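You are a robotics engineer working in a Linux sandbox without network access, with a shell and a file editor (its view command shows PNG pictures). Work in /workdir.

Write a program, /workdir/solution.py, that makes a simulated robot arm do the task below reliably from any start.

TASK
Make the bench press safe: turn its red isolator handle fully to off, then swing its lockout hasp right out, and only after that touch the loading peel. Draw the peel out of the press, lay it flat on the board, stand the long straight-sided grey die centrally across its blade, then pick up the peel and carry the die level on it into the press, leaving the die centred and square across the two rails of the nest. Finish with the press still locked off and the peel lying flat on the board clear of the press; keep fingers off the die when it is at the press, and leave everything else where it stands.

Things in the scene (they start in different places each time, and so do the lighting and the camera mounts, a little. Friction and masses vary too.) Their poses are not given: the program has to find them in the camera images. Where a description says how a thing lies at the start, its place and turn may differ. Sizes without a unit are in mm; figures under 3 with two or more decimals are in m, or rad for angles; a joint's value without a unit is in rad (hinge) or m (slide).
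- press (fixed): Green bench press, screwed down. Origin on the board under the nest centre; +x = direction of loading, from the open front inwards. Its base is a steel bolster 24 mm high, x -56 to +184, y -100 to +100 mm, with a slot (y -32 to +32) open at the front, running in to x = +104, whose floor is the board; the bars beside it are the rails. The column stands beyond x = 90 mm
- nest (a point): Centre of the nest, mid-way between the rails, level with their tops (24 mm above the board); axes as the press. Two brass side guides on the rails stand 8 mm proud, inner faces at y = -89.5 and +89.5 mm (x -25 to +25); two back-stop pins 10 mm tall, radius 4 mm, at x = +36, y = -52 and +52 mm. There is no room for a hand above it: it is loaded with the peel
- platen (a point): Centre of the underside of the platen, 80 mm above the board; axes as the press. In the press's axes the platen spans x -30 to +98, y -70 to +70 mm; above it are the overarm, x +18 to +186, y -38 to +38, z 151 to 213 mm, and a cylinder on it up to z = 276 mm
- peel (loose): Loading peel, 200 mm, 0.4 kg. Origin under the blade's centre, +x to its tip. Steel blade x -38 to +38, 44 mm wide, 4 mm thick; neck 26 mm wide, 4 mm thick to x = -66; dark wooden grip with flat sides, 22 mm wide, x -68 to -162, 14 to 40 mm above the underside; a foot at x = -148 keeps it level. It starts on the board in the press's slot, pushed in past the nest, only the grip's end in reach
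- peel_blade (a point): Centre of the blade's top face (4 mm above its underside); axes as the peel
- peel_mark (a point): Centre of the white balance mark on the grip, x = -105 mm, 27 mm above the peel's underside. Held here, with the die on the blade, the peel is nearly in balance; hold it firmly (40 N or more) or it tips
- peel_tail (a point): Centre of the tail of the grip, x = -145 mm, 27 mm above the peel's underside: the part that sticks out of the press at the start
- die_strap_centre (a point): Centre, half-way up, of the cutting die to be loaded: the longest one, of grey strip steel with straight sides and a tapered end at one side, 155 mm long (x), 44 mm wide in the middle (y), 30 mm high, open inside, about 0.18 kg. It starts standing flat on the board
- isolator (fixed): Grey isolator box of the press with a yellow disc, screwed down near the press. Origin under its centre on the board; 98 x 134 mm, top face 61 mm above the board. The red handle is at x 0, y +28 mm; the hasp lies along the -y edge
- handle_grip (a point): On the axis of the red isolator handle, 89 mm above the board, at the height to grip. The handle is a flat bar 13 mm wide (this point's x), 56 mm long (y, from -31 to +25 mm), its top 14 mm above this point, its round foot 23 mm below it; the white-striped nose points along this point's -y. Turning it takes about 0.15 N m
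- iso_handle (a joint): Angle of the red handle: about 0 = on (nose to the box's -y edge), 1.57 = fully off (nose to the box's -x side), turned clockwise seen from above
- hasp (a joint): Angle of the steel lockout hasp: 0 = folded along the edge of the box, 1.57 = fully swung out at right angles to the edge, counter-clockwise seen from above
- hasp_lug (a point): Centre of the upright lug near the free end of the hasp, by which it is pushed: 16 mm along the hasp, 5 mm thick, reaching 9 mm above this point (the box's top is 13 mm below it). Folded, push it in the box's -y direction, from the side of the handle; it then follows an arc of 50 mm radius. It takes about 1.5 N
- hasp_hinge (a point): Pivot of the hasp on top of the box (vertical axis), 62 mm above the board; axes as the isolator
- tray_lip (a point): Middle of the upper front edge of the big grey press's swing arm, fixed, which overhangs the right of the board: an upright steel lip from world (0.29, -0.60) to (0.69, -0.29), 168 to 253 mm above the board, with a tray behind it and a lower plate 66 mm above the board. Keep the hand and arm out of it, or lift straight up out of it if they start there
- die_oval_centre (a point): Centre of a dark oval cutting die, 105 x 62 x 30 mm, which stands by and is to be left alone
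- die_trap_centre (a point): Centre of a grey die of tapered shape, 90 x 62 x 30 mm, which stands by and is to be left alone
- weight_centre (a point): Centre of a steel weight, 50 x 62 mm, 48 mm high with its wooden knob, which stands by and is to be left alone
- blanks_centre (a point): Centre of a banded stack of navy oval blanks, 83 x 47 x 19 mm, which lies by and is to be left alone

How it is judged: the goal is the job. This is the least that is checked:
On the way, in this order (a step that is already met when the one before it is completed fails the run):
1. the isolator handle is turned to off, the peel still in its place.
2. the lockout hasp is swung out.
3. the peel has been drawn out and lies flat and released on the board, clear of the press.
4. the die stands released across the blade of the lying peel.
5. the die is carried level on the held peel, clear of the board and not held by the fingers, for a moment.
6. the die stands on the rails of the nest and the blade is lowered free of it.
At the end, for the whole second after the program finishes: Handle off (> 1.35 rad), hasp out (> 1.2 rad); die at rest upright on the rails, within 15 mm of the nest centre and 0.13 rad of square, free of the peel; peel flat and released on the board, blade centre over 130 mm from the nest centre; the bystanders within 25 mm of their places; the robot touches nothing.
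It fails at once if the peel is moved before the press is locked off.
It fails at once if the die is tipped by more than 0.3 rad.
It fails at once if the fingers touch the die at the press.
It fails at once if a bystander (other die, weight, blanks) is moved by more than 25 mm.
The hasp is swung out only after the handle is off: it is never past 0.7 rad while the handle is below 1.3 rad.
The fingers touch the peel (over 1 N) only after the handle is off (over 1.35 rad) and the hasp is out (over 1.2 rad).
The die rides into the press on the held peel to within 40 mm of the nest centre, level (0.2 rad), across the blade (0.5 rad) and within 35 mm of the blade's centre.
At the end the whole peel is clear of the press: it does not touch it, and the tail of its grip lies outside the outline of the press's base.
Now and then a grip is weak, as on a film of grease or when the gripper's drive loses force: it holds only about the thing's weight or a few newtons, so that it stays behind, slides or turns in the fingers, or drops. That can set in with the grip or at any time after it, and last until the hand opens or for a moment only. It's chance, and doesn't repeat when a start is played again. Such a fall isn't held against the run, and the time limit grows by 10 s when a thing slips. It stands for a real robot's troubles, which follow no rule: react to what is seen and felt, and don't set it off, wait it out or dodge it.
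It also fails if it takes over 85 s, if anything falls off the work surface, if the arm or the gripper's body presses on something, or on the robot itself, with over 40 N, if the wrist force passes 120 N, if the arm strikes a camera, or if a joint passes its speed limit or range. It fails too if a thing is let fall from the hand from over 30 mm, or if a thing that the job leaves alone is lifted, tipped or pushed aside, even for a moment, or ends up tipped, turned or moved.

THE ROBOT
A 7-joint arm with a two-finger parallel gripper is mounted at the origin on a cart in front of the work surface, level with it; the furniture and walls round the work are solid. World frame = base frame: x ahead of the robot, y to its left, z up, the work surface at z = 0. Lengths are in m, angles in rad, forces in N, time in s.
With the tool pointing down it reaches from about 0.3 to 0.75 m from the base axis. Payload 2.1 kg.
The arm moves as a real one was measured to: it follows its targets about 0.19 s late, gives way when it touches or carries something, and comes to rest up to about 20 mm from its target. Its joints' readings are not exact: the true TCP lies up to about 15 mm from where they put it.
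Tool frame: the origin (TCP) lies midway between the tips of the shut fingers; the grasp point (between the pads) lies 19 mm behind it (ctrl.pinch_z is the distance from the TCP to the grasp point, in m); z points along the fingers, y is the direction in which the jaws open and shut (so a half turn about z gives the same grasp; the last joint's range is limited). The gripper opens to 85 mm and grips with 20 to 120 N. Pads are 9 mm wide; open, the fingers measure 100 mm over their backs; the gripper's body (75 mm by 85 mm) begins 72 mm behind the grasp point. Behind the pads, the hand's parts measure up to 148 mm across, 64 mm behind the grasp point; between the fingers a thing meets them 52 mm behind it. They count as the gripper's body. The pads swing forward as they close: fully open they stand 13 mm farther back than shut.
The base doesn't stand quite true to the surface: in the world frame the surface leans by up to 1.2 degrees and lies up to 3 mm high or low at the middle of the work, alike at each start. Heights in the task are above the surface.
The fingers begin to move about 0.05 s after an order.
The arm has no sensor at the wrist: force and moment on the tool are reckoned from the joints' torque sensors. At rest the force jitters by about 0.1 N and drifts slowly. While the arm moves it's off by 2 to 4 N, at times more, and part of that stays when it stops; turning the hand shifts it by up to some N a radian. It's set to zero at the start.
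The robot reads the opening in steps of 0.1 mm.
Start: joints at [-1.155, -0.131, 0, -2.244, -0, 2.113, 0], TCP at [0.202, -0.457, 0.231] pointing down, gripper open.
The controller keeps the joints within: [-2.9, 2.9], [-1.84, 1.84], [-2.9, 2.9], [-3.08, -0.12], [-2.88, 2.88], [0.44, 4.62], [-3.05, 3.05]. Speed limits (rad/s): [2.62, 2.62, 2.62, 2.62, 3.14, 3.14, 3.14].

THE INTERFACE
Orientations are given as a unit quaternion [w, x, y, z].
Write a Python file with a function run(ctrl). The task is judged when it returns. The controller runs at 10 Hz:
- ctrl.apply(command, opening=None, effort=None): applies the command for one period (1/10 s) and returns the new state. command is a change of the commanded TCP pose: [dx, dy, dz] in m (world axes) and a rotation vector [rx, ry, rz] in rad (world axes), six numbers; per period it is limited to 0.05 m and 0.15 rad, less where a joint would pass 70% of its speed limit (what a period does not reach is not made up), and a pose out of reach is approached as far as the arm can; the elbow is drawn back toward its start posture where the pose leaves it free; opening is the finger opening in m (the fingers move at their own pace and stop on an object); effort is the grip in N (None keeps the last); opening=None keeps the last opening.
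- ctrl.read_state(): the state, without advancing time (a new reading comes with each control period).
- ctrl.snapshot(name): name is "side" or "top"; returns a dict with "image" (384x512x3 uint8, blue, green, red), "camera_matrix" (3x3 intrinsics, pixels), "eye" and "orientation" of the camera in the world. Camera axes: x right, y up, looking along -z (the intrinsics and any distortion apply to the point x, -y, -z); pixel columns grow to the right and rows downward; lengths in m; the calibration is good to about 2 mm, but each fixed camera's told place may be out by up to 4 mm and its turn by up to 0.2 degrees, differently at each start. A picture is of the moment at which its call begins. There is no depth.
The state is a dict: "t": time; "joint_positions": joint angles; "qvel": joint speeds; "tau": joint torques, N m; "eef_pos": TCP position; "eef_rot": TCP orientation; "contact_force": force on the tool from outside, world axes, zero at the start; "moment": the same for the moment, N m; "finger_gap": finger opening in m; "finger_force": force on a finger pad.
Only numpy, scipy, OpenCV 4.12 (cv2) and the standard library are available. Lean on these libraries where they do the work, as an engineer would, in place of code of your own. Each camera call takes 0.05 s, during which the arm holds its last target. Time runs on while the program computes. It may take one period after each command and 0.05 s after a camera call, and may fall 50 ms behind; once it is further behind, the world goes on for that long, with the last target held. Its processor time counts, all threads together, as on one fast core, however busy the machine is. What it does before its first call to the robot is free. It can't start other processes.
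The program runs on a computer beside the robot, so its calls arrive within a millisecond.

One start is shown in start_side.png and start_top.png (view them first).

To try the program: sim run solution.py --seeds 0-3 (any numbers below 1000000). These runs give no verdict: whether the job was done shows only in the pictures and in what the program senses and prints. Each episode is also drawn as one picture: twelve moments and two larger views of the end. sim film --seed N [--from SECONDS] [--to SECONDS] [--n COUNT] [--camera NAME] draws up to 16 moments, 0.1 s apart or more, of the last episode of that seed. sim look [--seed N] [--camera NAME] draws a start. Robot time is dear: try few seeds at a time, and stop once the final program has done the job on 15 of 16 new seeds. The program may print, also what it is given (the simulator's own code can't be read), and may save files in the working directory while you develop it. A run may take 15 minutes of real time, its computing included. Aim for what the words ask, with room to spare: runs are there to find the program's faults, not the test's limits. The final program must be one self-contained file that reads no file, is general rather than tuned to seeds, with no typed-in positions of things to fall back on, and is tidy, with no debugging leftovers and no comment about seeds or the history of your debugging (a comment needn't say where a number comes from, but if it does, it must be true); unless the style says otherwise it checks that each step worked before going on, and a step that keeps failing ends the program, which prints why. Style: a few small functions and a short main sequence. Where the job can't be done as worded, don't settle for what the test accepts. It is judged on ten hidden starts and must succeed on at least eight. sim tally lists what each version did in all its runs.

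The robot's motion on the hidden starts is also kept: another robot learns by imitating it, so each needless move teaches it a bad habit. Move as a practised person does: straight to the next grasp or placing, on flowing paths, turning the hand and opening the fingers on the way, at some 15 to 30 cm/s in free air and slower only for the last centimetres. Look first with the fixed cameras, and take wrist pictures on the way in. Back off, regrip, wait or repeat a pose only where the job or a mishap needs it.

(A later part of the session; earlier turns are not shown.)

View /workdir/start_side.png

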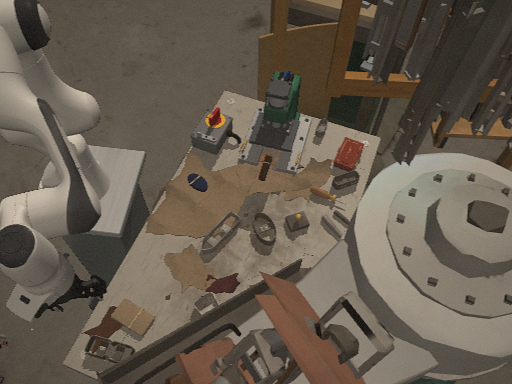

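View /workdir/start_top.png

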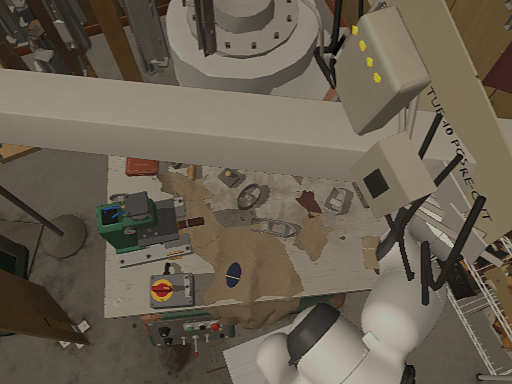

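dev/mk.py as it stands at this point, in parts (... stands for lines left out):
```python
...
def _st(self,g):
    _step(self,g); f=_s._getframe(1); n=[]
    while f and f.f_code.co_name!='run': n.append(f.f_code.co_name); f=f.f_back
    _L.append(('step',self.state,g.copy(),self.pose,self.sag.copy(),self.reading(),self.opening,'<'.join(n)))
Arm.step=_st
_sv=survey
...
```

```bash
cd /workdir/dev; cat > a4.py <<'E'
from util import *
from a3 import jac
import sys
np.set_printoptions(suppress=True,linewidth=200,precision=2)
seqs=[]
log,pics=pickle.load(open('/workdir/data/ex1.pkl','rb'))
due=log[0][0].copy();prev=log[0];S=[]
for c,s in log:
    due=due+(prev[0]-due)*(1-np.exp((prev[1]['t']-s['t'])/.133));prev=(c,s);M=rot(s['eef_rot'])
    S.append((s,np.r_[s['eef_pos'],np.arctan2(M[1,0],M[0,0]),M[1,2],-M[0,2]],np.r_[due,0,0],True))
seqs.append(S)
for n in sys.argv[1:]:
    L=[e for e in pickle.load(open('/workdir/logs/%s.pkl'%n,'rb')) if e[0]=='step'];S=[]
    for a,b in zip(L,L[1:]):
        e=a[4]+4*(b[4]-a[4]);S.append((b[1],b[5],b[5]-e,(a[4]!=b[4]).any() and b[1]['finger_force']<1))
    seqs.append(S)
W=np.array([1,1,1,.1,.2,.2])*1000
def build(kind,band):
  A=[];Y=[]
  for S in seqs:
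    sg=np.zeros(7);h=np.zeros(4);F=[];E=[];ok=[]
    for (s0,r0,d0,_),(s,r,d,v) in zip(S,S[1:]):
        J=jac(s['joint_positions']);az=np.arctan2(r[1],r[0]);c,n=np.cos(az),np.sin(az);Q=np.eye(6);Q[:2,:2]=Q[4:,4:]=[[c,n],[-n,c]]
        dd=(d-d0) if v and _ else r-r0
        P=np.eye(6)[[0,1,2,5,3,4]];dq=np.linalg.pinv(P@J)@dd;sg=np.clip(sg+dq/band,-1,1)
        vv=(Q@dd)[:4]*[1,1,1,.2];h=h+vv/(band/2);h[:3]/=max(1,np.linalg.norm(h[:3]));h[3]=np.clip(h[3],-1,1)
        if kind=='cart': f=np.kron(np.eye(6),h)
        if kind=='cartv': f=np.kron(np.eye(6),np.r_[h,vv*100])
        if kind=='jsign': f=np.kron(np.eye(6),sg)
        if kind=='phys': C=W[:,None]*(Q@P@J)@np.linalg.inv(np.diag([40,30,50,25,35,25,10])+.4*J.T@np.diag([750]*3+[15]*3)@J);f=C*sg
        F.append(f);E.append(W*(Q@(r-d)));ok.append(v)
    F=np.array(F);E=np.array(E);ok=np.array(ok);m=ok[4:]&ok[:-4]
    A.append((F[4:]-F[:-4])[m]);Y.append((E[4:]-E[:-4])[m])
  return np.vstack(A),np.vstack(Y)
for kind in('cart','cartv','jsign','phys'):
  for band in(.002,.006,.015):
    A,Y=build(kind,band);w=np.linalg.lstsq(A.reshape(-1,A.shape[2]),Y.ravel(),rcond=None)[0];print(kind,band,Y.std(0),(Y-A@w).std(0))
    if band==.006: print(w.reshape(6,-1) if kind!='phys' else w)
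E
python3 a4.py 0
```

```text
cart 0.002 [3.95 2.92 3.2  0.75 1.27 1.71] [3.48 2.87 3.05 0.65 1.26 1.6 ]
cart 0.006 [3.95 2.92 3.2  0.75 1.27 1.71] [3.29 2.86 2.95 0.61 1.26 1.53]
[[-5.9  -0.    3.49 -0.07]
 [ 0.13 -1.15 -1.46  0.45]
 [ 1.93  0.76 -3.68  0.52]
 [ 0.3   0.34 -0.31 -1.03]
 [ 0.1  -0.45 -0.1  -0.19]
 [-1.92  0.64 -0.72 -0.18]]
cart 0.015 [3.95 2.92 3.2  0.75 1.27 1.71] [2.99 2.87 2.79 0.59 1.27 1.43]
cartv 0.002 [3.95 2.92 3.2  0.75 1.27 1.71] [2.35 2.85 1.94 0.53 1.18 1.26]
cartv 0.006 [3.95 2.92 3.2  0.75 1.27 1.71] [2.2  2.85 1.94 0.52 1.19 1.24]
[[-2.35 -0.79  3.76 -0.26 -5.27  0.85 -0.96  0.16]
 [ 0.3  -1.18 -0.95  0.38 -0.15  0.02 -0.99  0.03]
 [-0.06  0.86 -0.39  0.33  3.65 -0.03 -5.95 -0.2 ]
 [ 0.14  0.14 -0.15 -0.78  0.11  0.17 -0.17 -0.45]
 [ 0.08 -0.11 -0.2  -0.04 -0.21 -0.6   0.35 -0.21]
 [-0.73  0.18 -0.9  -0.21 -1.76  0.58  0.14  0.04]]
cartv 0.015 [3.95 2.92 3.2  0.75 1.27 1.71] [1.98 2.86 1.89 0.52 1.19 1.18]
jsign 0.002 [3.95 2.92 3.2  0.75 1.27 1.71] [3.53 2.7  2.77 0.65 1.13 1.55]
jsign 0.006 [3.95 2.92 3.2  0.75 1.27 1.71] [3.2  2.62 2.78 0.59 1.1  1.42]
[[ 0.9  -2.38  0.1  -1.4  -0.07 -0.84 -0.33]
 [-0.93  0.81 -1.71 -0.81 -1.84  0.42 -0.31]
 [ 0.96  3.22 -1.15 -1.96  0.76 -0.26  0.1 ]
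 [-0.27  0.16  0.29 -0.02  0.28  0.14  0.8 ]
 [ 0.29  0.09 -0.66 -0.44 -0.96 -0.17  0.29]
 [-0.18 -0.48 -0.01 -0.41  0.07  1.2  -0.18]]
jsign 0.015 [3.95 2.92 3.2  0.75 1.27 1.71] [2.6  2.58 2.67 0.51 1.02 1.14]
phys 0.002 [3.95 2.92 3.2  0.75 1.27 1.71] [3.63 2.76 3.04 0.69 1.21 1.57]
phys 0.006 [3.95 2.92 3.2  0.75 1.27 1.71] [3.3  2.76 2.93 0.65 1.12 1.44]
[-0.33 -0.67 -0.58 -0.67 -0.46 -0.32 -0.14]
phys 0.015 [3.95 2.92 3.2  0.75 1.27 1.71] [2.76 2.77 2.73 0.58 1.01 1.21]
```

```bash
cd /workdir; python3 - <<'E'
s=open('solution.py').read()
def rep(a,b):
    global s
    assert s.count(a)==1,(a,s.count(a)); s=s.replace(a,b)
rep("np.array([13.2, -113.1]), np.array([30.6, -119.1])","np.array([13.2, -120.1]), np.array([30.6, -126.1])")
rep("-182, -144),","-189, -151),")
rep("14.6), -144, -99), prism(rectangle(-11.5, 11.5, 39), -144, -116)","14.6), -151, -106), prism(rectangle(-11.5, 11.5, 39), -151, -123)")
rep("-235, -194.4","-242, -201.4");rep("-225, -200","-232, -207")
rep("self.sag += 0.25 *","self.sag += 0.4 *")
rep('''        command = np.r_[np.mean(self.recent, 0), 0, 0] - self.sag
''','''        target = np.mean(self.recent, 0)
        self.heading += (target - self.target)[:3] / 0.004
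        self.heading /= max(1, np.linalg.norm(self.heading))
        self.target = target
        radial = Rotation.from_rotvec([0, 0, np.arctan2(target[1], target[0])]).as_matrix()
        drag = np.r_[radial @ FRICTION @ radial.T @ self.heading, 0, 0, 0]
        command = np.r_[target, 0, 0] - self.sag - drag
''')
rep("self.reading() - self.due - self.sag)","self.reading() - self.due - self.drag - self.sag)\n        self.drag += (drag - self.drag) * 0.5")
rep("        self.sag = np.zeros(6)\n","        self.sag, self.drag = np.zeros(6), np.zeros(6)\n        self.target, self.heading = self.sent[:4], np.zeros(3)\n")
rep("class Arm:","""# How far joint friction leaves the hand off its target, by its direction of travel (radial, across, up).
FRICTION = np.array([[-3, 0, 3.5], [0, -1.2, 0], [1, 0, -2]]) * MM


class Arm:""")
rep('''        self.anchored = True
        free = np.median(self.forces, 0)[2]
        touched = not self.move(goal - mm(z=margin / MM), CREEP, 0.002, lambda: self.forces[-1][2] > free + 5)
        self.halt()
''','''        free, sag = np.median(self.forces, 0)[2], self.sag[2]
        touched = not self.move(goal - mm(z=margin / MM), CREEP, 0.002, lambda: self.forces[-1][2] > free + 5)
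        self.halt()
        self.sag[2], self.anchored = sag, True
''')
rep("return abs(self.gap - width) < 3 * MM","return -4.5 * MM < self.gap - width < 2 * MM      # the pads give by up to 3.5 mm")
rep('''        arm.move(at_height(on, 0.072) + mm(yaw=scene.handle - QUARTER - 0.08), NEAR, within=0.007)
        if arm.holds(HANDLE_WIDTH):
            scene.handle += on[3] - arm.pose[3]
''','''        off = at_height(on, 0.072) + mm(yaw=scene.handle - QUARTER)
        p0 = arm.pose
        arm.move(off - mm(yaw=0.12), NEAR, 0.001, lambda: arm.pose[3] < off[3] + 0.03)
        print("turn", p0 - scene.isolator, arm.pose - scene.isolator)
''')
rep('''    if scene.handle < 1.45:
        scene.handle = joint''','''    scene.handle = joint''')
rep('''within=0.012)
    arm.look()
    if arm.descend(pusher''','''within=0.015)
    if arm.descend(pusher''')
rep("QUARTER + 0.06, int","QUARTER + 0.08, int")
rep('''        arm.anchored = True
        arm.move(arm.goal, NEAR, within=0.008)
''','''        arm.move(arm.goal, NEAR, within=0.005)
''')
rep('''    view = arm.look()
    scene.hasp = joint_angle([view], HASP, compose(scene.isolator, HINGE), 1)
    scene.handle = joint_angle([view], HANDLE, scene.isolator, -1)
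''','''    scene.hasp = joint_angle([arm.look()], HASP, compose(scene.isolator, HINGE), 1)
''')
rep('''    held = relative(scene.die, grasp)
    arm.opening''','''    arm.opening''')
rep('''    start, goal = compose(grasp, inverse(DIE_GRASP)), compose(scene.peel, across)
''','''    held = relative(grasp, arm.pose) * [1, 0, 1, 0] + DIE_GRASP
    start, goal = compose(grasp, inverse(DIE_GRASP)), compose(scene.peel, across)
''')
rep("carry(arm, DIE_GRASP, DIE_WIDTH","carry(arm, held, DIE_WIDTH")
rep("goal = compose(compose(scene.peel, across), DIE_GRASP)\n    put_down(arm, goal, DIE_WIDTH)","goal = compose(scene.peel, across)\n    put_down(arm, compose(goal, held), DIE_WIDTH)")
rep("compose(goal, inverse(held)), 0.012","compose(goal, relative(start, scene.die)), 0.012")
open('solution.py','w').write(s)
s=open('dev/mk.py').read()
rep("self.opening,'<'.join(n))","self.opening,'<'.join(n),self.due.copy(),self.drag.copy(),self.anchored)")
open('dev/mk.py','w').write(s)
E
python3 dev/mk.py; sim run dev/rec.py --seeds 3; python3 dev/show.py 1 3.5 99 2;python3 dev/pics.py 1
```

View /tmp/a.png

```text
seed 3: ran (36.66 s, 0.91 s of it while the program computed)
  peaks (forces smoothed over 0.04 s; joint_speed as a share of its limit): {'wrist_N': 12.81, 'joint_speed': 0.57}
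  printed:
    turn [ 0.0021 -0.0014  0.072   1.442 ] [0.0002 0.0011 0.0721 0.0227]
    turn_handle 9.9083 [-0.0028 -0.008  -0.006   0.    ] -0.15 0.009999999999999926
    swing_hasp 15.1583 [-0.0032 -0.0055 -0.006   0.    ] -0.15 1.4899999999999993
    peel 0.47881067 [0.6086 0.0451 0.     1.9444]
    draw_peel 21.2083 [-0.0045 -0.0037 -0.006   0.    ] -0.15 1.4899999999999993
    peel 0.70320874 [0.608  0.0434 0.     1.9462]
    peel 0.714007 [0.6086 0.0438 0.     1.9406] die 0.27416605 [ 0.0028  0.0005  0.004  -1.552 ]
    stand_die 29.2583 [-0.0042 -0.005  -0.006   0.    ] -0.15 1.4899999999999993
    die aloft 0.14502282 [-0.0083  0.0081  0.004  -1.4702]
    peel 0.14346261 [-0.167   0.0518  0.     -0.3556] die 0.102748685 [-0.0056 -0.0012  0.024  -1.3833]
    load_die 35.2083 [-0.0043 -0.0033 -0.006   0.    ] -0.15 1.4899999999999993
    log 1
seed 3 drawn, picture: /workdir/pics/film_23_3.png
1 run
3.6  349  157  154  1.12 | -25.6 -93.6  14.4 -0.35|  0.5 -0.7 F  -3.3  -2.5  -1.9 M -0.23  0.31  0.03 g 32.0 0 move<turn_handle
LOOK 3.71  356.2  185.1  150.7 err   -0.4  -12.0    0.0
3.9  365  209  144  1.34 |  -9.4 -41.8   3.8 -0.13|  0.7  0.4 F  -3.1  -1.9  -2.2 M -0.23  0.26  0.07 g 32.0 0 move<turn_handle
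4.1  373  236  136  1.43 |  -1.1 -14.5  -3.9 -0.03|  0.5  1.1 F  -3.0  -3.3  -0.1 M -0.21  0.21  0.11 g 32.0 0 move<turn_handle
LOOK 4.16  375.1  244.8  134.3 err   -0.6  -13.3    0.0
4.3  376  250  135  1.47 |   1.6  -1.0   3.8  0.01|  0.4  1.2 F  -3.2  -3.3  -1.9 M -0.28  0.25  0.09 g 32.0 0 move<touch_down<turn_handle
4.5  378  251  135  1.48 |   3.6   0.1  23.2  0.02|  0.3  0.7 F  -4.8  -3.3  -0.3 M -0.26  0.35  0.17 g 32.0 0 move<touch_down<turn_handle
4.7  380  251  128  1.48 |   6.0   0.3  34.5  0.01|  0.2  0.2 F  -3.1  -1.4   0.6 M -0.12  0.23  0.12 g 32.0 0 move<touch_down<turn_handle
4.9  378  251  108  1.47 |   3.3  -0.2  23.7  0.01|  0.1  0.1 F  -2.8  -1.8  -0.8 M -0.17  0.23  0.09 g 32.0 0 move<touch_down<turn_handle
5.1  374  250   88  1.47 |  -0.0  -0.6   4.2  0.00| -0.1  0.3 F  -1.6  -2.6   0.1 M -0.15  0.14  0.03 g 32.0 0 move<touch_down<turn_handle
5.3  374  251   81  1.46 |  -0.2  -0.0   2.8  0.00| -0.0  0.4 F  -2.2  -1.0  -0.7 M -0.08  0.20  0.08 g 32.0 0 move<touch_down<turn_handle
5.5  375  251   81  1.46 |   1.0   0.5   8.9 -0.00|  0.0  0.1 F  -2.2  -2.2  -1.1 M -0.20  0.18  0.07 g 32.0 0 move<touch_down<turn_handle
5.7  375  251   79  1.46 |   1.2   0.5  13.0 -0.00|  0.0 -0.1 F  -0.9  -1.7   0.4 M -0.12  0.11  0.01 g 32.0 0 move<touch_down<turn_handle
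5.9  374  251   72  1.46 |   0.1  -0.2  12.3 -0.00| -0.0 -0.1 F  -2.9  -1.8  -1.5 M -0.20  0.25  0.09 g 32.0 0 move<touch_down<turn_handle
6.1  373  256   66  1.46 |  -0.9   5.0  -6.5 -0.00| -0.1 -0.3 F  -5.5  -2.8  10.0 M -0.74  1.10  0.06 g 32.0 5 move<turn_handle
6.3  373  255   66  1.46 |  -1.1   4.0  -6.2 -0.00| -0.1 -0.3 F  -1.9   0.3   1.4 M  0.28  0.28  0.06 g 32.0 1 move<turn_handle
6.5  374  252   66  1.45 |   0.0   1.0  -6.1 -0.01| -0.2 -0.4 F  -2.5  -0.3   0.1 M -0.04  0.22  0.09 g 32.0 0 move<turn_handle
6.7  376  248   67  1.45 |   1.9  -2.5  -5.2 -0.01| -0.2 -0.5 F  -2.8  -0.0  -0.5 M -0.04  0.25  0.09 g 32.0 0 move<turn_handle
6.9  377  249   69  1.46 |   2.3  -1.8  -3.1 -0.01| -0.1 -0.6 F  -3.4  -1.2  -2.0 M -0.18  0.29  0.13 g 32.0 0 move<turn_handle
7.1  375  250   71  1.46 |   0.7  -1.1  -1.4 -0.00| -0.2 -0.5 F  -2.8  -3.5  -2.0 M -0.34  0.27  0.09 g 32.0 0 move<turn_handle
7.3  377  249   72  1.46 |   2.4  -1.6  -0.1 -0.00| -0.0 -0.6 F  -4.3   6.9  -7.2 M  2.82  0.98  0.20 g 11.5 41 grip<turn_handle
7.5  376  249   72  1.46 |   2.1  -1.4   0.0  0.00|  0.1 -0.5 F   0.4  -1.0  -7.7 M -0.04 -1.10  0.20 g 10.4 79 grip<turn_handle
7.7  376  249   72  1.46 |   2.2  -1.4   0.0  0.26|  0.1 -0.5 F   0.1   0.1  -7.0 M  0.25 -0.95  0.24 g 10.4 79 move<turn_handle
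7.9  376  249   72  1.37 |   2.1  -1.3   0.1  0.43|  0.1 -0.5 F  -1.5  -2.2  -3.5 M -0.19 -0.19  0.21 g 10.4 80 move<turn_handle
8.1  376  250   72  1.16 |   1.6  -1.1   0.1  0.47|  0.1 -0.4 F  -2.8  -2.9  -1.2 M -0.27  0.16  0.24 g 10.4 80 move<turn_handle
8.3  375  250   72  0.90 |   1.1  -0.7   0.1  0.48|  0.1 -0.4 F  -2.1  -2.9  -0.8 M -0.14  0.16  0.15 g 10.4 80 move<turn_handle
8.5  375  251   72  0.64 |   0.7  -0.2   0.1  0.48|  0.1 -0.4 F  -2.2  -1.8  -3.0 M  0.05  0.31  0.17 g 10.4 80 move<turn_handle
8.7  375  251   72  0.38 |   0.4   0.3   0.0  0.48|  0.1 -0.4 F  -0.6   0.1  -2.8 M  0.59 -0.25  0.14 g 10.4 80 move<turn_handle
8.9  374  252   72  0.14 |   0.1   0.8   0.1  0.23|  0.1 -0.4 F   2.2   1.3  -7.3 M  1.24 -1.26  0.10 g 10.4 79 move<turn_handle
9.1  374  252   72 -0.02 |  -0.1   0.8  -0.2  0.08|  0.1 -0.4 F  -0.8  -1.1  -1.8 M -0.12  0.09 -0.04 g 16.4 0 release<turn_handle
9.3  373  251   72 -0.07 |  -1.1   0.6 -17.0  0.03| -0.0 -0.2 F  -1.7  -0.4  -1.3 M  0.06  0.17 -0.05 g 36.0 0 move<rise<turn_handle
9.5  372  251   75 -0.08 |  -2.6  -0.0 -46.7  0.02| -0.2 -0.1 F  -0.2  -0.5  -2.9 M  0.07  0.14 -0.04 g 36.0 0 move<rise<turn_handle
9.7  371  250   93 -0.08 |  -2.9  -1.1 -28.8  0.02| -0.4 -0.1 F  -2.1  -1.3  -2.3 M  0.03  0.24 -0.06 g 36.0 0 move<rise<turn_handle
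9.9  372  250  116 -0.08 |  -1.8  -0.9  -5.8  0.02| -0.3 -0.5 F  -1.9  -0.8  -2.2 M  0.06  0.29 -0.07 g 36.0 0 move<rise<turn_handle
LOOK 9.91  372.4  249.8  116.2 err   -2.8   -8.0   -6.0
10.2  371  249  124 -0.08 |   4.6  34.3   6.6  0.10| -0.3 -0.6 F  -0.9   0.6  -2.0 M  0.13  0.15 -0.01 g 15.1 0 move<swing_hasp
10.4  371  236  119 -0.12 |   9.1  40.1   4.4  0.10| -0.5  0.0 F  -1.4   0.5  -1.6 M  0.16  0.16 -0.01 g 0.0 0 move<swing_hasp
10.6  367  211  113 -0.18 |   4.6  14.4  -2.5  0.04| -0.9  1.1 F  -1.1   1.3  -2.3 M  0.18  0.13  0.03 g 0.0 0 move<swing_hasp
10.8  362  194  113 -0.21 |  -0.4  -1.6   7.3  0.01| -0.7  1.1 F  -0.6   0.0  -2.5 M  0.08  0.11  0.02 g 0.0 0 move<descend<swing_hasp
11.0  362  194  114 -0.22 |  -0.2  -1.9  26.3 -0.00| -0.2  0.1 F  -1.6   1.0  -1.6 M  0.14  0.18 -0.01 g 0.0 0 move<descend<swing_hasp
11.2  363  194  106 -0.22 |   0.5  -1.8  36.0 -0.00|  0.2 -0.6 F  -1.4  -0.5   0.1 M  0.02  0.11 -0.04 g 0.0 0 move<descend<swing_hasp
11.4  362  194   87 -0.22 |  -0.7  -2.1  17.0  0.00|  0.1 -0.5 F  -2.1   0.1   0.2 M  0.05  0.15 -0.03 g 0.0 0 move<descend<swing_hasp
11.6  361  194   70 -0.22 |  -1.4  -1.9   0.5  0.00| -0.2 -0.0 F  -1.3  -0.6  -0.7 M  0.04  0.08 -0.07 g 0.0 0 move<descend<swing_hasp
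11.8  360  194   66 -0.21 |   1.5   9.7  -4.4 -0.23| -0.3  0.2 F  -1.5  -0.8  -0.2 M  0.04  0.11 -0.07 g 0.0 0 move<swing_hasp
12.0  361  194   66 -0.12 |   2.6  21.4  -3.7 -0.38| -0.3  0.1 F  -0.6   0.8  -1.0 M  0.13  0.08 -0.01 g 0.0 0 move<swing_hasp
12.2  362  184   68  0.08 |   1.4  23.0  -1.7 -0.41| -0.0 -0.0 F  -1.2   1.1  -2.3 M  0.15  0.19  0.03 g 0.0 0 move<swing_hasp
12.4  362  169   70  0.32 |  -3.4  19.4   0.2 -0.41|  0.3  0.0 F  -2.5   2.0  -2.5 M  0.56  0.13 -0.01 g -0.0 1 move<swing_hasp
12.6  363  159   71  0.56 |  -9.6  19.0   1.2 -0.41|  0.7  0.1 F  -1.1   2.8  -2.8 M  0.56  0.12  0.03 g -0.0 1 move<swing_hasp
12.8  366  150   71  0.79 | -15.4  17.5   1.2 -0.41|  0.9  0.2 F  -3.0   2.1  -1.0 M  0.54  0.22  0.05 g -0.0 1 move<swing_hasp
13.0  370  140   71  1.03 | -21.9  13.2   1.4 -0.41|  1.0  0.2 F  -2.7   1.5  -2.7 M  0.41  0.32  0.06 g -0.0 1 move<swing_hasp
13.2  377  132   72  1.27 | -26.6   7.3   2.3 -0.40|  1.0 -0.1 F  -5.0   0.2  -2.7 M  0.03  0.71  0.11 g -0.0 1 move<swing_hasp
13.4  389  126   72  1.49 | -14.7   1.4   1.8 -0.18|  0.8 -0.2 F  -4.2  -2.7  -2.0 M -0.52  0.74  0.08 g -0.0 1 move<swing_hasp
13.6  401  126   71  1.63 |  -3.3   1.1   0.6 -0.04|  0.4 -0.2 F  -5.0  -2.3  -0.8 M -0.47  0.68  0.14 g -0.0 1 move<swing_hasp
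13.8  406  126   70  1.67 |   1.7   1.3 -26.5 -0.00|  0.1 -0.0 F  -5.6  -2.3  -2.2 M -0.20  0.59  0.19 g -0.0 0 move<rise<swing_hasp
14.0  406  126   75  1.68 |   1.7   1.0 -34.7  0.01| -0.3  0.4 F  -2.6  -2.3  -2.4 M -0.26  0.22  0.09 g -0.0 0 move<rise<swing_hasp
14.2  407  126   95  1.68 |   3.1   1.3 -15.1  0.01| -0.2  0.3 F  -2.7  -0.5  -2.7 M -0.18  0.20  0.12 g 0.0 0 move<rise<swing_hasp
14.4  410  126  113  1.68 | -49.4  10.6   4.5  0.05|  0.4 -0.4 F  -3.1  -2.2  -2.4 M -0.32  0.27  0.08 g 20.9 0 move<swing_hasp
14.6  428  120  118  1.66 | -87.0  14.4  11.6  0.06|  0.4 -1.2 F  -5.7  -2.8  -2.1 M -0.31  0.47  0.19 g 46.0 0 move<swing_hasp
14.8  470  109  118  1.62 | -99.6  13.4  13.5  0.06| -0.3 -1.4 F  -4.8  -2.2  -1.6 M -0.28  0.42  0.16 g 46.0 0 move<swing_hasp
15.0  526   99  112  1.58 | -43.7   3.3   7.2  0.02| -0.6 -0.8 F  -3.5  -1.3  -1.7 M -0.21  0.29  0.16 g 46.0 0 move<swing_hasp
15.2  566   91  100  1.56 |  -3.6  -4.1  -5.3  0.00| -0.9  0.1 F  -1.5  -1.6  -0.6 M -0.14  0.13  0.11 g 46.0 0 move<swing_hasp
LOOK 15.16  566.4   91.5   99.7 err   -3.2   -5.5   -6.0
15.4  578   96   92  1.56 |   8.3   0.7   6.5  0.00| -0.9  0.6 F  -2.2  -3.8  -1.3 M -0.31  0.17  0.09 g 46.0 0 move<descend<pick_up<draw_peel
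15.6  577  100   91  1.56 |   7.1   4.1  25.3  0.00| -0.6  0.8 F  -1.9  -2.8  -0.3 M -0.24  0.13  0.06 g 46.0 0 move<descend<pick_up<draw_peel
15.8  572   98   83  1.56 |   1.6   2.3  36.4  0.00| -0.2  1.2 F  -0.8  -2.8   2.2 M -0.13  0.07  0.00 g 46.0 0 move<descend<pick_up<draw_peel
16.0  568   96   63  1.56 |  -1.8  -0.1  36.2  0.00| -0.0  0.8 F  -1.9  -2.6  -1.3 M -0.26  0.16  0.04 g 46.0 0 move<descend<pick_up<draw_peel
16.2  567   95   39  1.56 |  -3.0  -0.2  32.4  0.00| -0.0  0.5 F  -2.5  -2.4   0.5 M -0.16  0.19  0.09 g 46.0 0 move<descend<pick_up<draw_peel
16.4  568   96   20  1.56 |  -2.3   0.3  12.5  0.00| -0.0  0.3 F  -3.4  -2.8   0.3 M -0.18  0.22  0.11 g 46.0 0 move<descend<pick_up<draw_peel
16.6  568   96    8  1.56 |  -2.0   0.1   0.6  0.00|  0.0  0.2 F  -2.8  -1.1  -1.3 M -0.15  0.23  0.09 g 46.0 0 move<descend<pick_up<draw_peel
16.8  569   96    6  1.55 |  -1.4   0.1  -1.1 -0.00|  0.2  0.1 F  -4.2  -2.7  -1.2 M -0.26  0.31  0.15 g 46.0 0 move<descend<pick_up<draw_peel
17.0  569   96    6  1.55 |  -0.5   0.5  -0.8 -0.00|  0.3 -0.1 F  -3.4  -2.2  -0.7 M -0.24  0.19  0.13 g 25.1 0 grip<pick_up<draw_peel
17.2  570   96    7  1.55 |   0.4   0.5  -0.2 -0.00|  0.4 -0.1 F  -2.6  -2.3  -0.1 M -0.35  0.27  0.11 g 19.3 89 grip<pick_up<draw_peel
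17.4  570   96    7  1.55 |  -0.2  17.6 -10.2 -0.01|  0.5 -0.1 F  -2.9  -1.3  -0.5 M -0.23  0.25  0.13 g 19.3 89 move<carry<withdraw<draw_peel
17.6  571   93    7  1.55 |  -0.8  48.0 -10.1 -0.01|  0.6 -0.1 F  -2.3   0.1  -4.3 M -0.15  0.18  0.09 g 19.3 89 move<carry<withdraw<draw_peel
17.8  574   71    8  1.56 |   1.4  60.4  -8.6 -0.02|  0.6 -0.3 F  -2.1   0.4  -4.6 M -0.21  0.17  0.08 g 19.3 88 move<carry<withdraw<draw_peel
18.0  578   32   12  1.56 |   3.2  55.6  -5.4 -0.02|  0.4 -0.4 F  -2.8  -0.8  -6.0 M -0.40  0.21  0.12 g 19.3 88 move<carry<withdraw<draw_peel
18.2  577   -6   15  1.57 |   1.3  51.4  -1.9 -0.02|  0.2 -0.3 F  -1.6  -1.6  -4.7 M -0.42  0.15  0.06 g 19.3 88 move<carry<withdraw<draw_peel
18.4  575  -35   17  1.58 | -14.9  28.4  -0.1 -0.07|  0.2 -0.2 F  -1.9  -2.9  -6.5 M -0.59  0.16  0.05 g 19.3 88 move<carry<withdraw<draw_peel
18.6  574  -55   18  1.61 | -44.5  21.7   1.1 -0.17|  0.0 -0.1 F  -2.2   0.2  -6.1 M -0.34  0.20  0.07 g 19.3 88 move<carry<withdraw<draw_peel
18.8  589  -65   25  1.70 | -58.7  23.9   8.0 -0.22| -0.1 -0.1 F  -3.2  -1.3  -5.8 M -0.40  0.26  0.11 g 19.3 88 move<carry<withdraw<draw_peel
19.0  620  -74   27  1.83 | -42.0  20.9  10.1 -0.16| -0.1 -0.2 F  -4.1  -2.2  -4.8 M -0.42  0.23  0.21 g 19.3 88 move<carry<withdraw<draw_peel
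19.2  649  -87   20  1.93 | -12.9   7.6   3.0 -0.05| -0.1 -0.1 F  -2.2  -1.3  -3.4 M -0.32  0.06  0.13 g 19.3 88 move<carry<withdraw<draw_peel
19.4  664  -96   11  1.98 |   1.9  -1.4  -3.9 -0.01| -0.0  0.1 F  -2.4  -3.1  -4.5 M -0.47  0.03  0.14 g 19.3 88 move<touch_down<put_down<withd
19.6  667  -96    9  1.98 |   5.3  -1.1  -0.5 -0.00|  0.0  0.1 F  -3.4  -3.4  -5.4 M -0.55  0.13  0.19 g 19.3 88 move<touch_down<put_down<withd
19.8  668  -94    9  1.99 |   5.9   1.2   5.1  0.00|  0.1  0.1 F  -2.2  -3.1  -4.9 M -0.47  0.05  0.13 g 19.3 88 move<touch_down<put_down<withd
20.0  667  -94    9  1.99 |   5.5   1.2  10.1  0.00|  0.1  0.1 F  -1.7  -2.3  -3.7 M -0.41  0.01  0.09 g 19.3 88 move<touch_down<put_down<withd
20.2  666  -94    8  1.99 |   4.3   1.3   9.0  0.00|  0.1  0.3 F  -1.6  -2.5  -0.6 M -0.35 -0.07  0.12 g 19.3 89 move<touch_down<put_down<withd
20.4  666  -94    8  1.99 |   4.2   1.3   8.8  0.00|  0.1  0.3 F  -2.5  -1.8   3.0 M -0.21  0.14  0.12 g 19.3 89 move<touch_down<put_down<withd
20.6  663  -94    5  1.99 |  -2.8  -0.2  -2.4 -0.00|  0.2  0.5 F  -0.3  -2.9  -0.4 M -0.30  0.06  0.03 g 40.4 0 release<put_down<withdraw<draw
20.8  664  -94    9  1.99 |  -2.2  -0.2 -37.0 -0.00|  0.1  0.3 F  -2.1  -2.7  -3.1 M -0.37  0.14  0.12 g 42.0 0 move<rise<put_down<withdraw<dr
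21.0  667  -94   24  1.99 |   0.6  -0.5 -41.4 -0.00|  0.0 -0.4 F  -1.2  -1.8  -4.1 M -0.33  0.08  0.08 g 42.0 0 move<rise<put_down<withdraw<dr
21.2  667  -94   51  1.99 |   1.3  -0.1 -13.7 -0.00|  0.1 -0.7 F  -2.4  -2.6  -3.1 M -0.37  0.18  0.16 g 42.0 0 move<rise<put_down<withdraw<dr
LOOK 21.21  667.4  -93.8   51.3 err   -4.5   -3.7   -6.0
21.5  664  -93   71  1.99 |  39.5  35.1   5.9  0.02|  0.1 -0.9 F  -0.2  -2.2  -1.6 M -0.31  0.01  0.07 g 62.9 0 move<stand_die
21.7  646 -107   64  1.97 |  63.4  55.7  -1.3  0.03|  0.3  0.5 F  -0.9  -0.7  -1.2 M -0.14  0.03  0.07 g 68.0 0 move<stand_die
21.9  614 -144   57  1.96 |  72.8  53.3  -8.0  0.04|  0.1  1.2 F   0.6  -1.0  -1.9 M -0.19 -0.05  0.02 g 68.0 0 move<stand_die
22.1  572 -186   60  1.93 |  51.2  28.3  -4.8  0.02| -0.2  0.9 F  -1.1  -2.3  -2.3 M -0.30  0.08  0.05 g 68.0 0 move<stand_die
22.3  532 -211   67  1.92 |  11.4   3.5   1.8  0.01| -0.3  0.6 F  -0.9  -2.2  -0.7 M -0.29  0.08  0.00 g 68.0 0 move<stand_die
LOOK 22.26  532.2 -210.7   66.8 err   -4.3   -0.9   -6.0
22.5  513 -209   69  1.92 |  -7.8   5.7  23.9  0.01| -0.3  0.2 F  -1.8  -3.3  -0.9 M -0.33  0.15  0.07 g 68.0 0 move<descend<pick_up<stand_die
22.7  515 -207   63  1.92 |  -5.9   7.3  37.4  0.01| -0.4 -0.2 F  -2.0  -2.1   1.0 M -0.18  0.16  0.10 g 68.0 0 move<descend<pick_up<stand_die
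22.9  516 -207   44  1.92 |  -4.6   6.8  38.0  0.01| -0.4 -0.2 F  -1.5  -2.1   0.8 M -0.18  0.13  0.08 g 68.0 0 move<descend<pick_up<stand_die
23.1  515 -209   19  1.91 |  -5.3   5.1  12.9  0.00| -0.2  0.1 F  -3.3  -2.1  -0.6 M -0.20  0.24  0.16 g 68.0 0 move<descend<pick_up<stand_die
23.3  517 -212    4  1.91 |  -3.3   1.8  -1.7  0.00| -0.1  0.2 F  -0.9  -2.4  -0.9 M -0.24  0.08  0.07 g 68.0 0 move<descend<pick_up<stand_die
23.5  522 -215    4  1.91 |   1.1  -0.6  -2.1 -0.00| -0.1 -0.0 F  -3.4  -1.7  -2.1 M -0.26  0.23  0.13 g 68.0 0 move<descend<pick_up<stand_die
23.7  525 -215    6  1.91 |   4.1  -1.2  -0.1 -0.00| -0.1 -0.4 F  -3.0  -1.5  -2.1 M -0.25  0.20  0.14 g 68.0 0 move<descend<pick_up<stand_die
23.9  525 -215    6  1.91 |   4.3  -0.9  -0.1 -0.00| -0.1 -0.4 F  -3.5  -1.6  -1.7 M -0.24  0.27  0.16 g 68.0 0 move<descend<pick_up<stand_die
24.1  525 -215    6  1.91 |   4.2  -1.0  -0.2 -0.00| -0.0 -0.4 F  -3.2  -1.6  -1.6 M -0.24  0.25  0.14 g 68.0 0 move<descend<pick_up<stand_die
24.3  525 -215    6  1.91 |   4.2  -1.1  -0.2 -0.00|  0.0 -0.4 F  -3.7  -1.4  -1.8 M -0.21  0.27  0.16 g 47.1 0 grip<pick_up<stand_die
24.5  525 -215    6  1.91 |   4.1  -0.7   0.4 -0.00|  0.1 -0.4 F  -1.5  -2.9  -2.4 M -0.33  0.11  0.07 g 41.6 63 grip<pick_up<stand_die
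24.7  525 -215    7  1.91 |   3.4   1.2 -55.7 -0.00|  0.1 -0.5 F  -1.9  -3.1  -3.9 M -0.36  0.13  0.11 g 41.6 63 move<carry<stand_die
24.9  523 -214   19  1.91 |   1.3   1.9 -43.3 -0.00|  0.3 -0.1 F  -2.9  -2.3  -6.4 M -0.38  0.20  0.14 g 41.6 63 move<carry<stand_die
25.1  523 -214   52  1.91 |   1.1   2.3 -10.6 -0.00|  0.5 -0.3 F  -2.8  -1.1  -4.8 M -0.32  0.19  0.13 g 41.6 63 move<carry<stand_die
25.3  523 -213   72  1.90 | -12.4 -40.3   9.8  0.25|  0.5 -0.7 F  -2.0  -3.9  -3.8 M -0.49  0.14  0.11 g 41.6 63 move<carry<stand_die
25.5  524 -199   69  1.80 | -25.5 -69.3   6.3  0.40|  0.7 -0.3 F  -3.9  -5.4  -3.7 M -0.58  0.31  0.16 g 41.6 63 move<carry<stand_die
25.7  535 -156   63  1.58 | -29.3 -70.2   0.4  0.44|  0.8  0.4 F  -2.8  -3.8  -2.7 M -0.35  0.19  0.12 g 41.6 63 move<carry<stand_die
25.9  548 -103   61  1.33 | -30.1 -60.6  -1.6  0.45|  0.6  0.6 F  -3.2  -3.3  -3.6 M -0.31  0.26  0.07 g 41.6 63 move<carry<stand_die
26.1  563  -62   63  1.07 | -29.3 -63.0   0.4  0.44|  0.2  0.1 F  -3.6  -0.3  -2.8 M -0.06  0.30  0.08 g 41.6 63 move<carry<stand_die
26.3  580  -29   64  0.81 | -26.7 -73.5   1.5  0.44| -0.3 -0.7 F  -2.1  -2.4  -4.1 M -0.22  0.30  0.00 g 41.6 63 move<carry<stand_die
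26.5  596    8   62  0.57 | -10.2 -36.2  -0.2  0.20| -0.7 -1.1 F  -1.9  -1.6  -4.4 M -0.10  0.26 -0.04 g 41.6 63 move<carry<stand_die
26.7  606   37   60  0.42 |  -1.1  -7.1  -2.3  0.05| -0.9 -0.7 F  -2.9  -2.0  -3.0 M -0.02  0.27 -0.12 g 41.6 63 move<carry<stand_die
LOOK 26.71  605.6   37.3   60.1 err   -3.8   -4.4   -6.0
27.0  610   36   59  0.38 |   3.5  -7.7  14.5  0.00| -1.0 -0.3 F  -1.5  -0.3  -2.7 M  0.03  0.17  0.01 g 41.6 63 move<touch_down<put_down<stand
27.2  609   33   54  0.37 |   2.5  -9.7  26.9 -0.00| -1.1  0.1 F  -0.8  -2.1  -2.0 M -0.07  0.06 -0.07 g 41.6 63 move<touch_down<put_down<stand
27.4  605   35   41  0.37 |  -1.4  -7.4  22.1 -0.01| -0.9  1.0 F  -1.8  -1.8  -1.8 M -0.06  0.12 -0.05 g 41.6 63 move<touch_down<put_down<stand
27.6  606   40   24  0.37 |  -0.5  -2.8   5.5 -0.01| -0.6  0.9 F  -2.3  -0.7  -3.7 M -0.01  0.19 -0.02 g 41.6 63 move<touch_down<put_down<stand
27.8  607   42   15  0.37 |   1.3  -0.7   2.1 -0.00| -0.3  0.5 F  -2.3  -1.9  -2.9 M -0.07  0.18 -0.04 g 41.6 63 move<touch_down<put_down<stand
28.0  609   42   15  0.37 |   3.2  -0.7   7.4 -0.01| -0.1  0.2 F  -3.2  -2.7  -1.8 M -0.13  0.23 -0.08 g 41.6 63 move<touch_down<put_down<stand
28.2  610   42   14  0.37 |   3.4  -0.3  11.8 -0.01|  0.0 -0.0 F  -2.7  -1.4  -2.3 M -0.06  0.22 -0.02 g 41.6 63 move<touch_down<put_down<stand
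28.4  609   43   12  0.37 |   3.0   0.2   9.2 -0.01|  0.1 -0.2 F  -2.2  -2.1   2.4 M -0.23  0.33 -0.07 g 41.6 63 move<touch_down<put_down<stand
28.6  608   43   10  0.37 |  -0.9   0.3  -1.3 -0.00|  0.2 -0.2 F  -1.1  -1.0  -0.5 M -0.05  0.16 -0.04 g 62.5 0 release<put_down<stand_die
28.8  609   44   12  0.37 |  -0.3   0.6 -35.6  0.00|  0.2 -0.3 F  -1.4   0.0  -2.3 M  0.02  0.21 -0.01 g 64.0 0 move<rise<put_down<stand_die
29.0  613   44   24  0.37 |   3.8   1.0 -41.5 -0.00|  0.4 -1.0 F  -2.5  -2.3  -3.5 M -0.15  0.32 -0.09 g 64.0 0 move<rise<put_down<stand_die
29.2  614   45   49  0.37 |   4.6   1.6 -16.0 -0.00|  0.5 -1.3 F  -1.3   0.1  -3.6 M -0.01  0.30 -0.00 g 64.0 0 move<rise<put_down<stand_die
LOOK 29.26  613.7   44.8   60.5 err   -4.2   -5.0   -6.0
29.4  613   44   69  0.37 |   0.9   9.6   3.6 -0.13|  0.7 -1.5 F  -0.9  -0.8  -1.1 M -0.04  0.21 -0.02 g 58.0 0 move<load_die
29.6  611   43   68  0.41 |  -7.5  24.4   2.9 -0.35|  0.8 -1.1 F  -0.9   1.2  -1.3 M  0.08  0.18  0.04 g 46.0 0 move<load_die
29.8  609   31   66  0.58 | -15.7  28.8   0.6 -0.44|  0.7 -0.4 F  -2.6   0.9  -1.6 M  0.06  0.29  0.06 g 46.0 0 move<load_die
30.0  615   12   65  0.83 | -15.9  25.7  -0.3 -0.45|  0.4 -0.1 F  -2.6  -0.3  -1.1 M -0.07  0.23  0.05 g 46.0 0 move<load_die
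30.2  624   -5   65  1.10 | -12.8  24.6  -0.1 -0.45|  0.3  0.1 F  -2.2  -0.2  -1.4 M -0.07  0.22  0.08 g 46.0 0 move<load_die
30.4  633  -19   65  1.36 | -10.8  26.7  -0.2 -0.45|  0.2  0.2 F  -3.4  -1.0  -1.1 M -0.12  0.26  0.14 g 46.0 0 move<load_die
30.6  639  -34   65  1.63 |  -7.2  20.2  -0.5 -0.31|  0.1  0.3 F  -2.7  -0.5  -2.4 M -0.17  0.22  0.12 g 46.0 0 move<load_die
30.8  645  -48   64  1.83 |  -1.7   6.0  -0.6 -0.11|  0.1  0.3 F  -2.6  -1.6  -0.9 M -0.24  0.17  0.11 g 46.0 0 move<load_die
LOOK 30.81  644.8  -48.1   64.4 err   -3.8   -3.3   -6.0
31.1  648  -52   63  1.93 |   1.9   1.6  17.7 -0.01|  0.2  0.2 F  -1.9  -1.5  -1.1 M -0.22  0.12  0.11 g 46.0 0 move<descend<pick_up<load_die
31.3  646  -52   57  1.94 |  -0.3   2.4  30.2  0.00|  0.3  0.8 F  -1.9  -2.9  -0.5 M -0.29  0.12  0.10 g 46.0 0 move<descend<pick_up<load_die
31.5  646  -50   41  1.94 |  -0.8   3.6  34.2  0.00|  0.5  1.0 F  -1.7  -2.3   0.4 M -0.22  0.11  0.10 g 46.0 0 move<descend<pick_up<load_die
31.7  648  -52   20  1.94 |   1.6   2.5  13.2  0.00|  0.4  0.7 F  -2.4  -2.9  -0.4 M -0.28  0.14  0.14 g 46.0 0 move<descend<pick_up<load_die
31.9  649  -53    6  1.94 |   2.5   0.8  -1.4  0.00|  0.2  0.4 F  -1.9  -3.1  -0.3 M -0.25  0.14  0.12 g 46.0 0 move<descend<pick_up<load_die
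32.1  650  -54    4  1.94 |   3.4  -0.4  -3.3  0.00| -0.1  0.2 F  -1.5  -0.5  -1.2 M -0.16  0.11  0.07 g 46.0 0 move<descend<pick_up<load_die
32.3  651  -55    4  1.94 |   4.1  -1.0  -3.2  0.00| -0.3  0.0 F  -2.2  -1.1  -1.7 M -0.19  0.15  0.11 g 46.0 0 move<descend<pick_up<load_die
32.5  651  -56    4  1.95 |   4.1  -1.7  -2.8  0.00| -0.5  0.0 F  -3.1  -1.7  -1.8 M -0.24  0.20  0.15 g 46.0 0 move<descend<pick_up<load_die
32.7  649  -56    5  1.95 |   2.9  -2.1  -1.5  0.01| -0.6  0.0 F  -2.7  -2.5  -2.0 M -0.29  0.18  0.13 g 46.0 0 move<descend<pick_up<load_die
32.9  648  -55    7  1.94 |   1.7  -1.3  -0.2  0.00| -0.4 -0.0 F  -0.1  -3.1  -1.8 M -0.36 -0.08  0.07 g 25.1 0 grip<pick_up<load_die
33.1  648  -55    8  1.94 |   1.6  -1.0   0.5  0.00| -0.3 -0.2 F  -0.3  -1.7   2.1 M -0.16 -0.21  0.08 g 19.1 99 grip<pick_up<load_die
33.3  647  -55    8  1.94 |   0.8  -1.0 -33.2  0.00| -0.3 -0.2 F   0.1  -1.7  -4.3 M -0.27 -0.19  0.00 g 19.7 80 move<carry<load_die
33.5  644  -54   14  1.94 |  -2.5  -0.3 -26.9  0.00| -0.1 -0.3 F  -2.3  -2.5  -8.2 M -0.31  0.09  0.08 g 19.8 65 move<carry<load_die
33.7  645  -54   34  1.94 |  12.9  -7.3  -7.3  0.08| -0.2 -0.7 F  -2.0  -1.3  -8.2 M -0.46  0.03  0.09 g 16.3 103 move<carry<load_die
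LOOK 33.66  644.8  -54.4   33.7 err   -4.5   -3.7   -6.0
33.9  641  -54   42  1.94 |   0.9  -3.6   0.2  0.01| -0.2 -0.4 F  -0.8  -2.4  -7.4 M -0.48 -0.09  0.06 g 16.3 103 move<carry<load_die
34.1  637  -53   38  1.94 |  -1.7   0.0  -1.4 -0.00| -0.2  0.0 F  -0.9  -2.6  -2.3 M -0.24  0.16  0.03 g 22.3 0 release<put_down<withdraw<load
34.3  639  -53   43  1.94 |   0.1  -0.1  -9.4 -0.00| -0.0 -0.4 F  -1.4  -2.4  -3.3 M -0.36  0.09  0.08 g 42.0 0 move<rise<put_down<withdraw<lo
34.5  638  -53   50  1.94 |  -0.1  -0.2 -15.3 -0.00| -0.0 -0.4 F  -0.8  -1.9  -4.1 M -0.36  0.03  0.05 g 42.0 0 move<rise<put_down<withdraw<lo
34.7  637  -53   59  1.94 |  -1.7  -0.1 -24.4 -0.00| -0.1 -0.2 F  -1.4  -2.9  -3.3 M -0.38  0.11  0.08 g 42.0 0 move<rise<load_die
34.9  637  -53   72  1.94 |  -1.8  -0.1 -47.9 -0.00| -0.1 -0.0 F  -2.5  -3.4  -3.6 M -0.42  0.18  0.12 g 42.0 0 move<rise<load_die
35.1  638  -53   94  1.94 |  -0.3  -0.5 -26.0 -0.00| -0.1  0.1 F  -2.2  -2.5  -2.8 M -0.33  0.16  0.13 g 42.0 0 move<rise<load_die
LOOK 35.21  639.1  -53.5  107.4 err   -4.3   -3.3   -6.0
```

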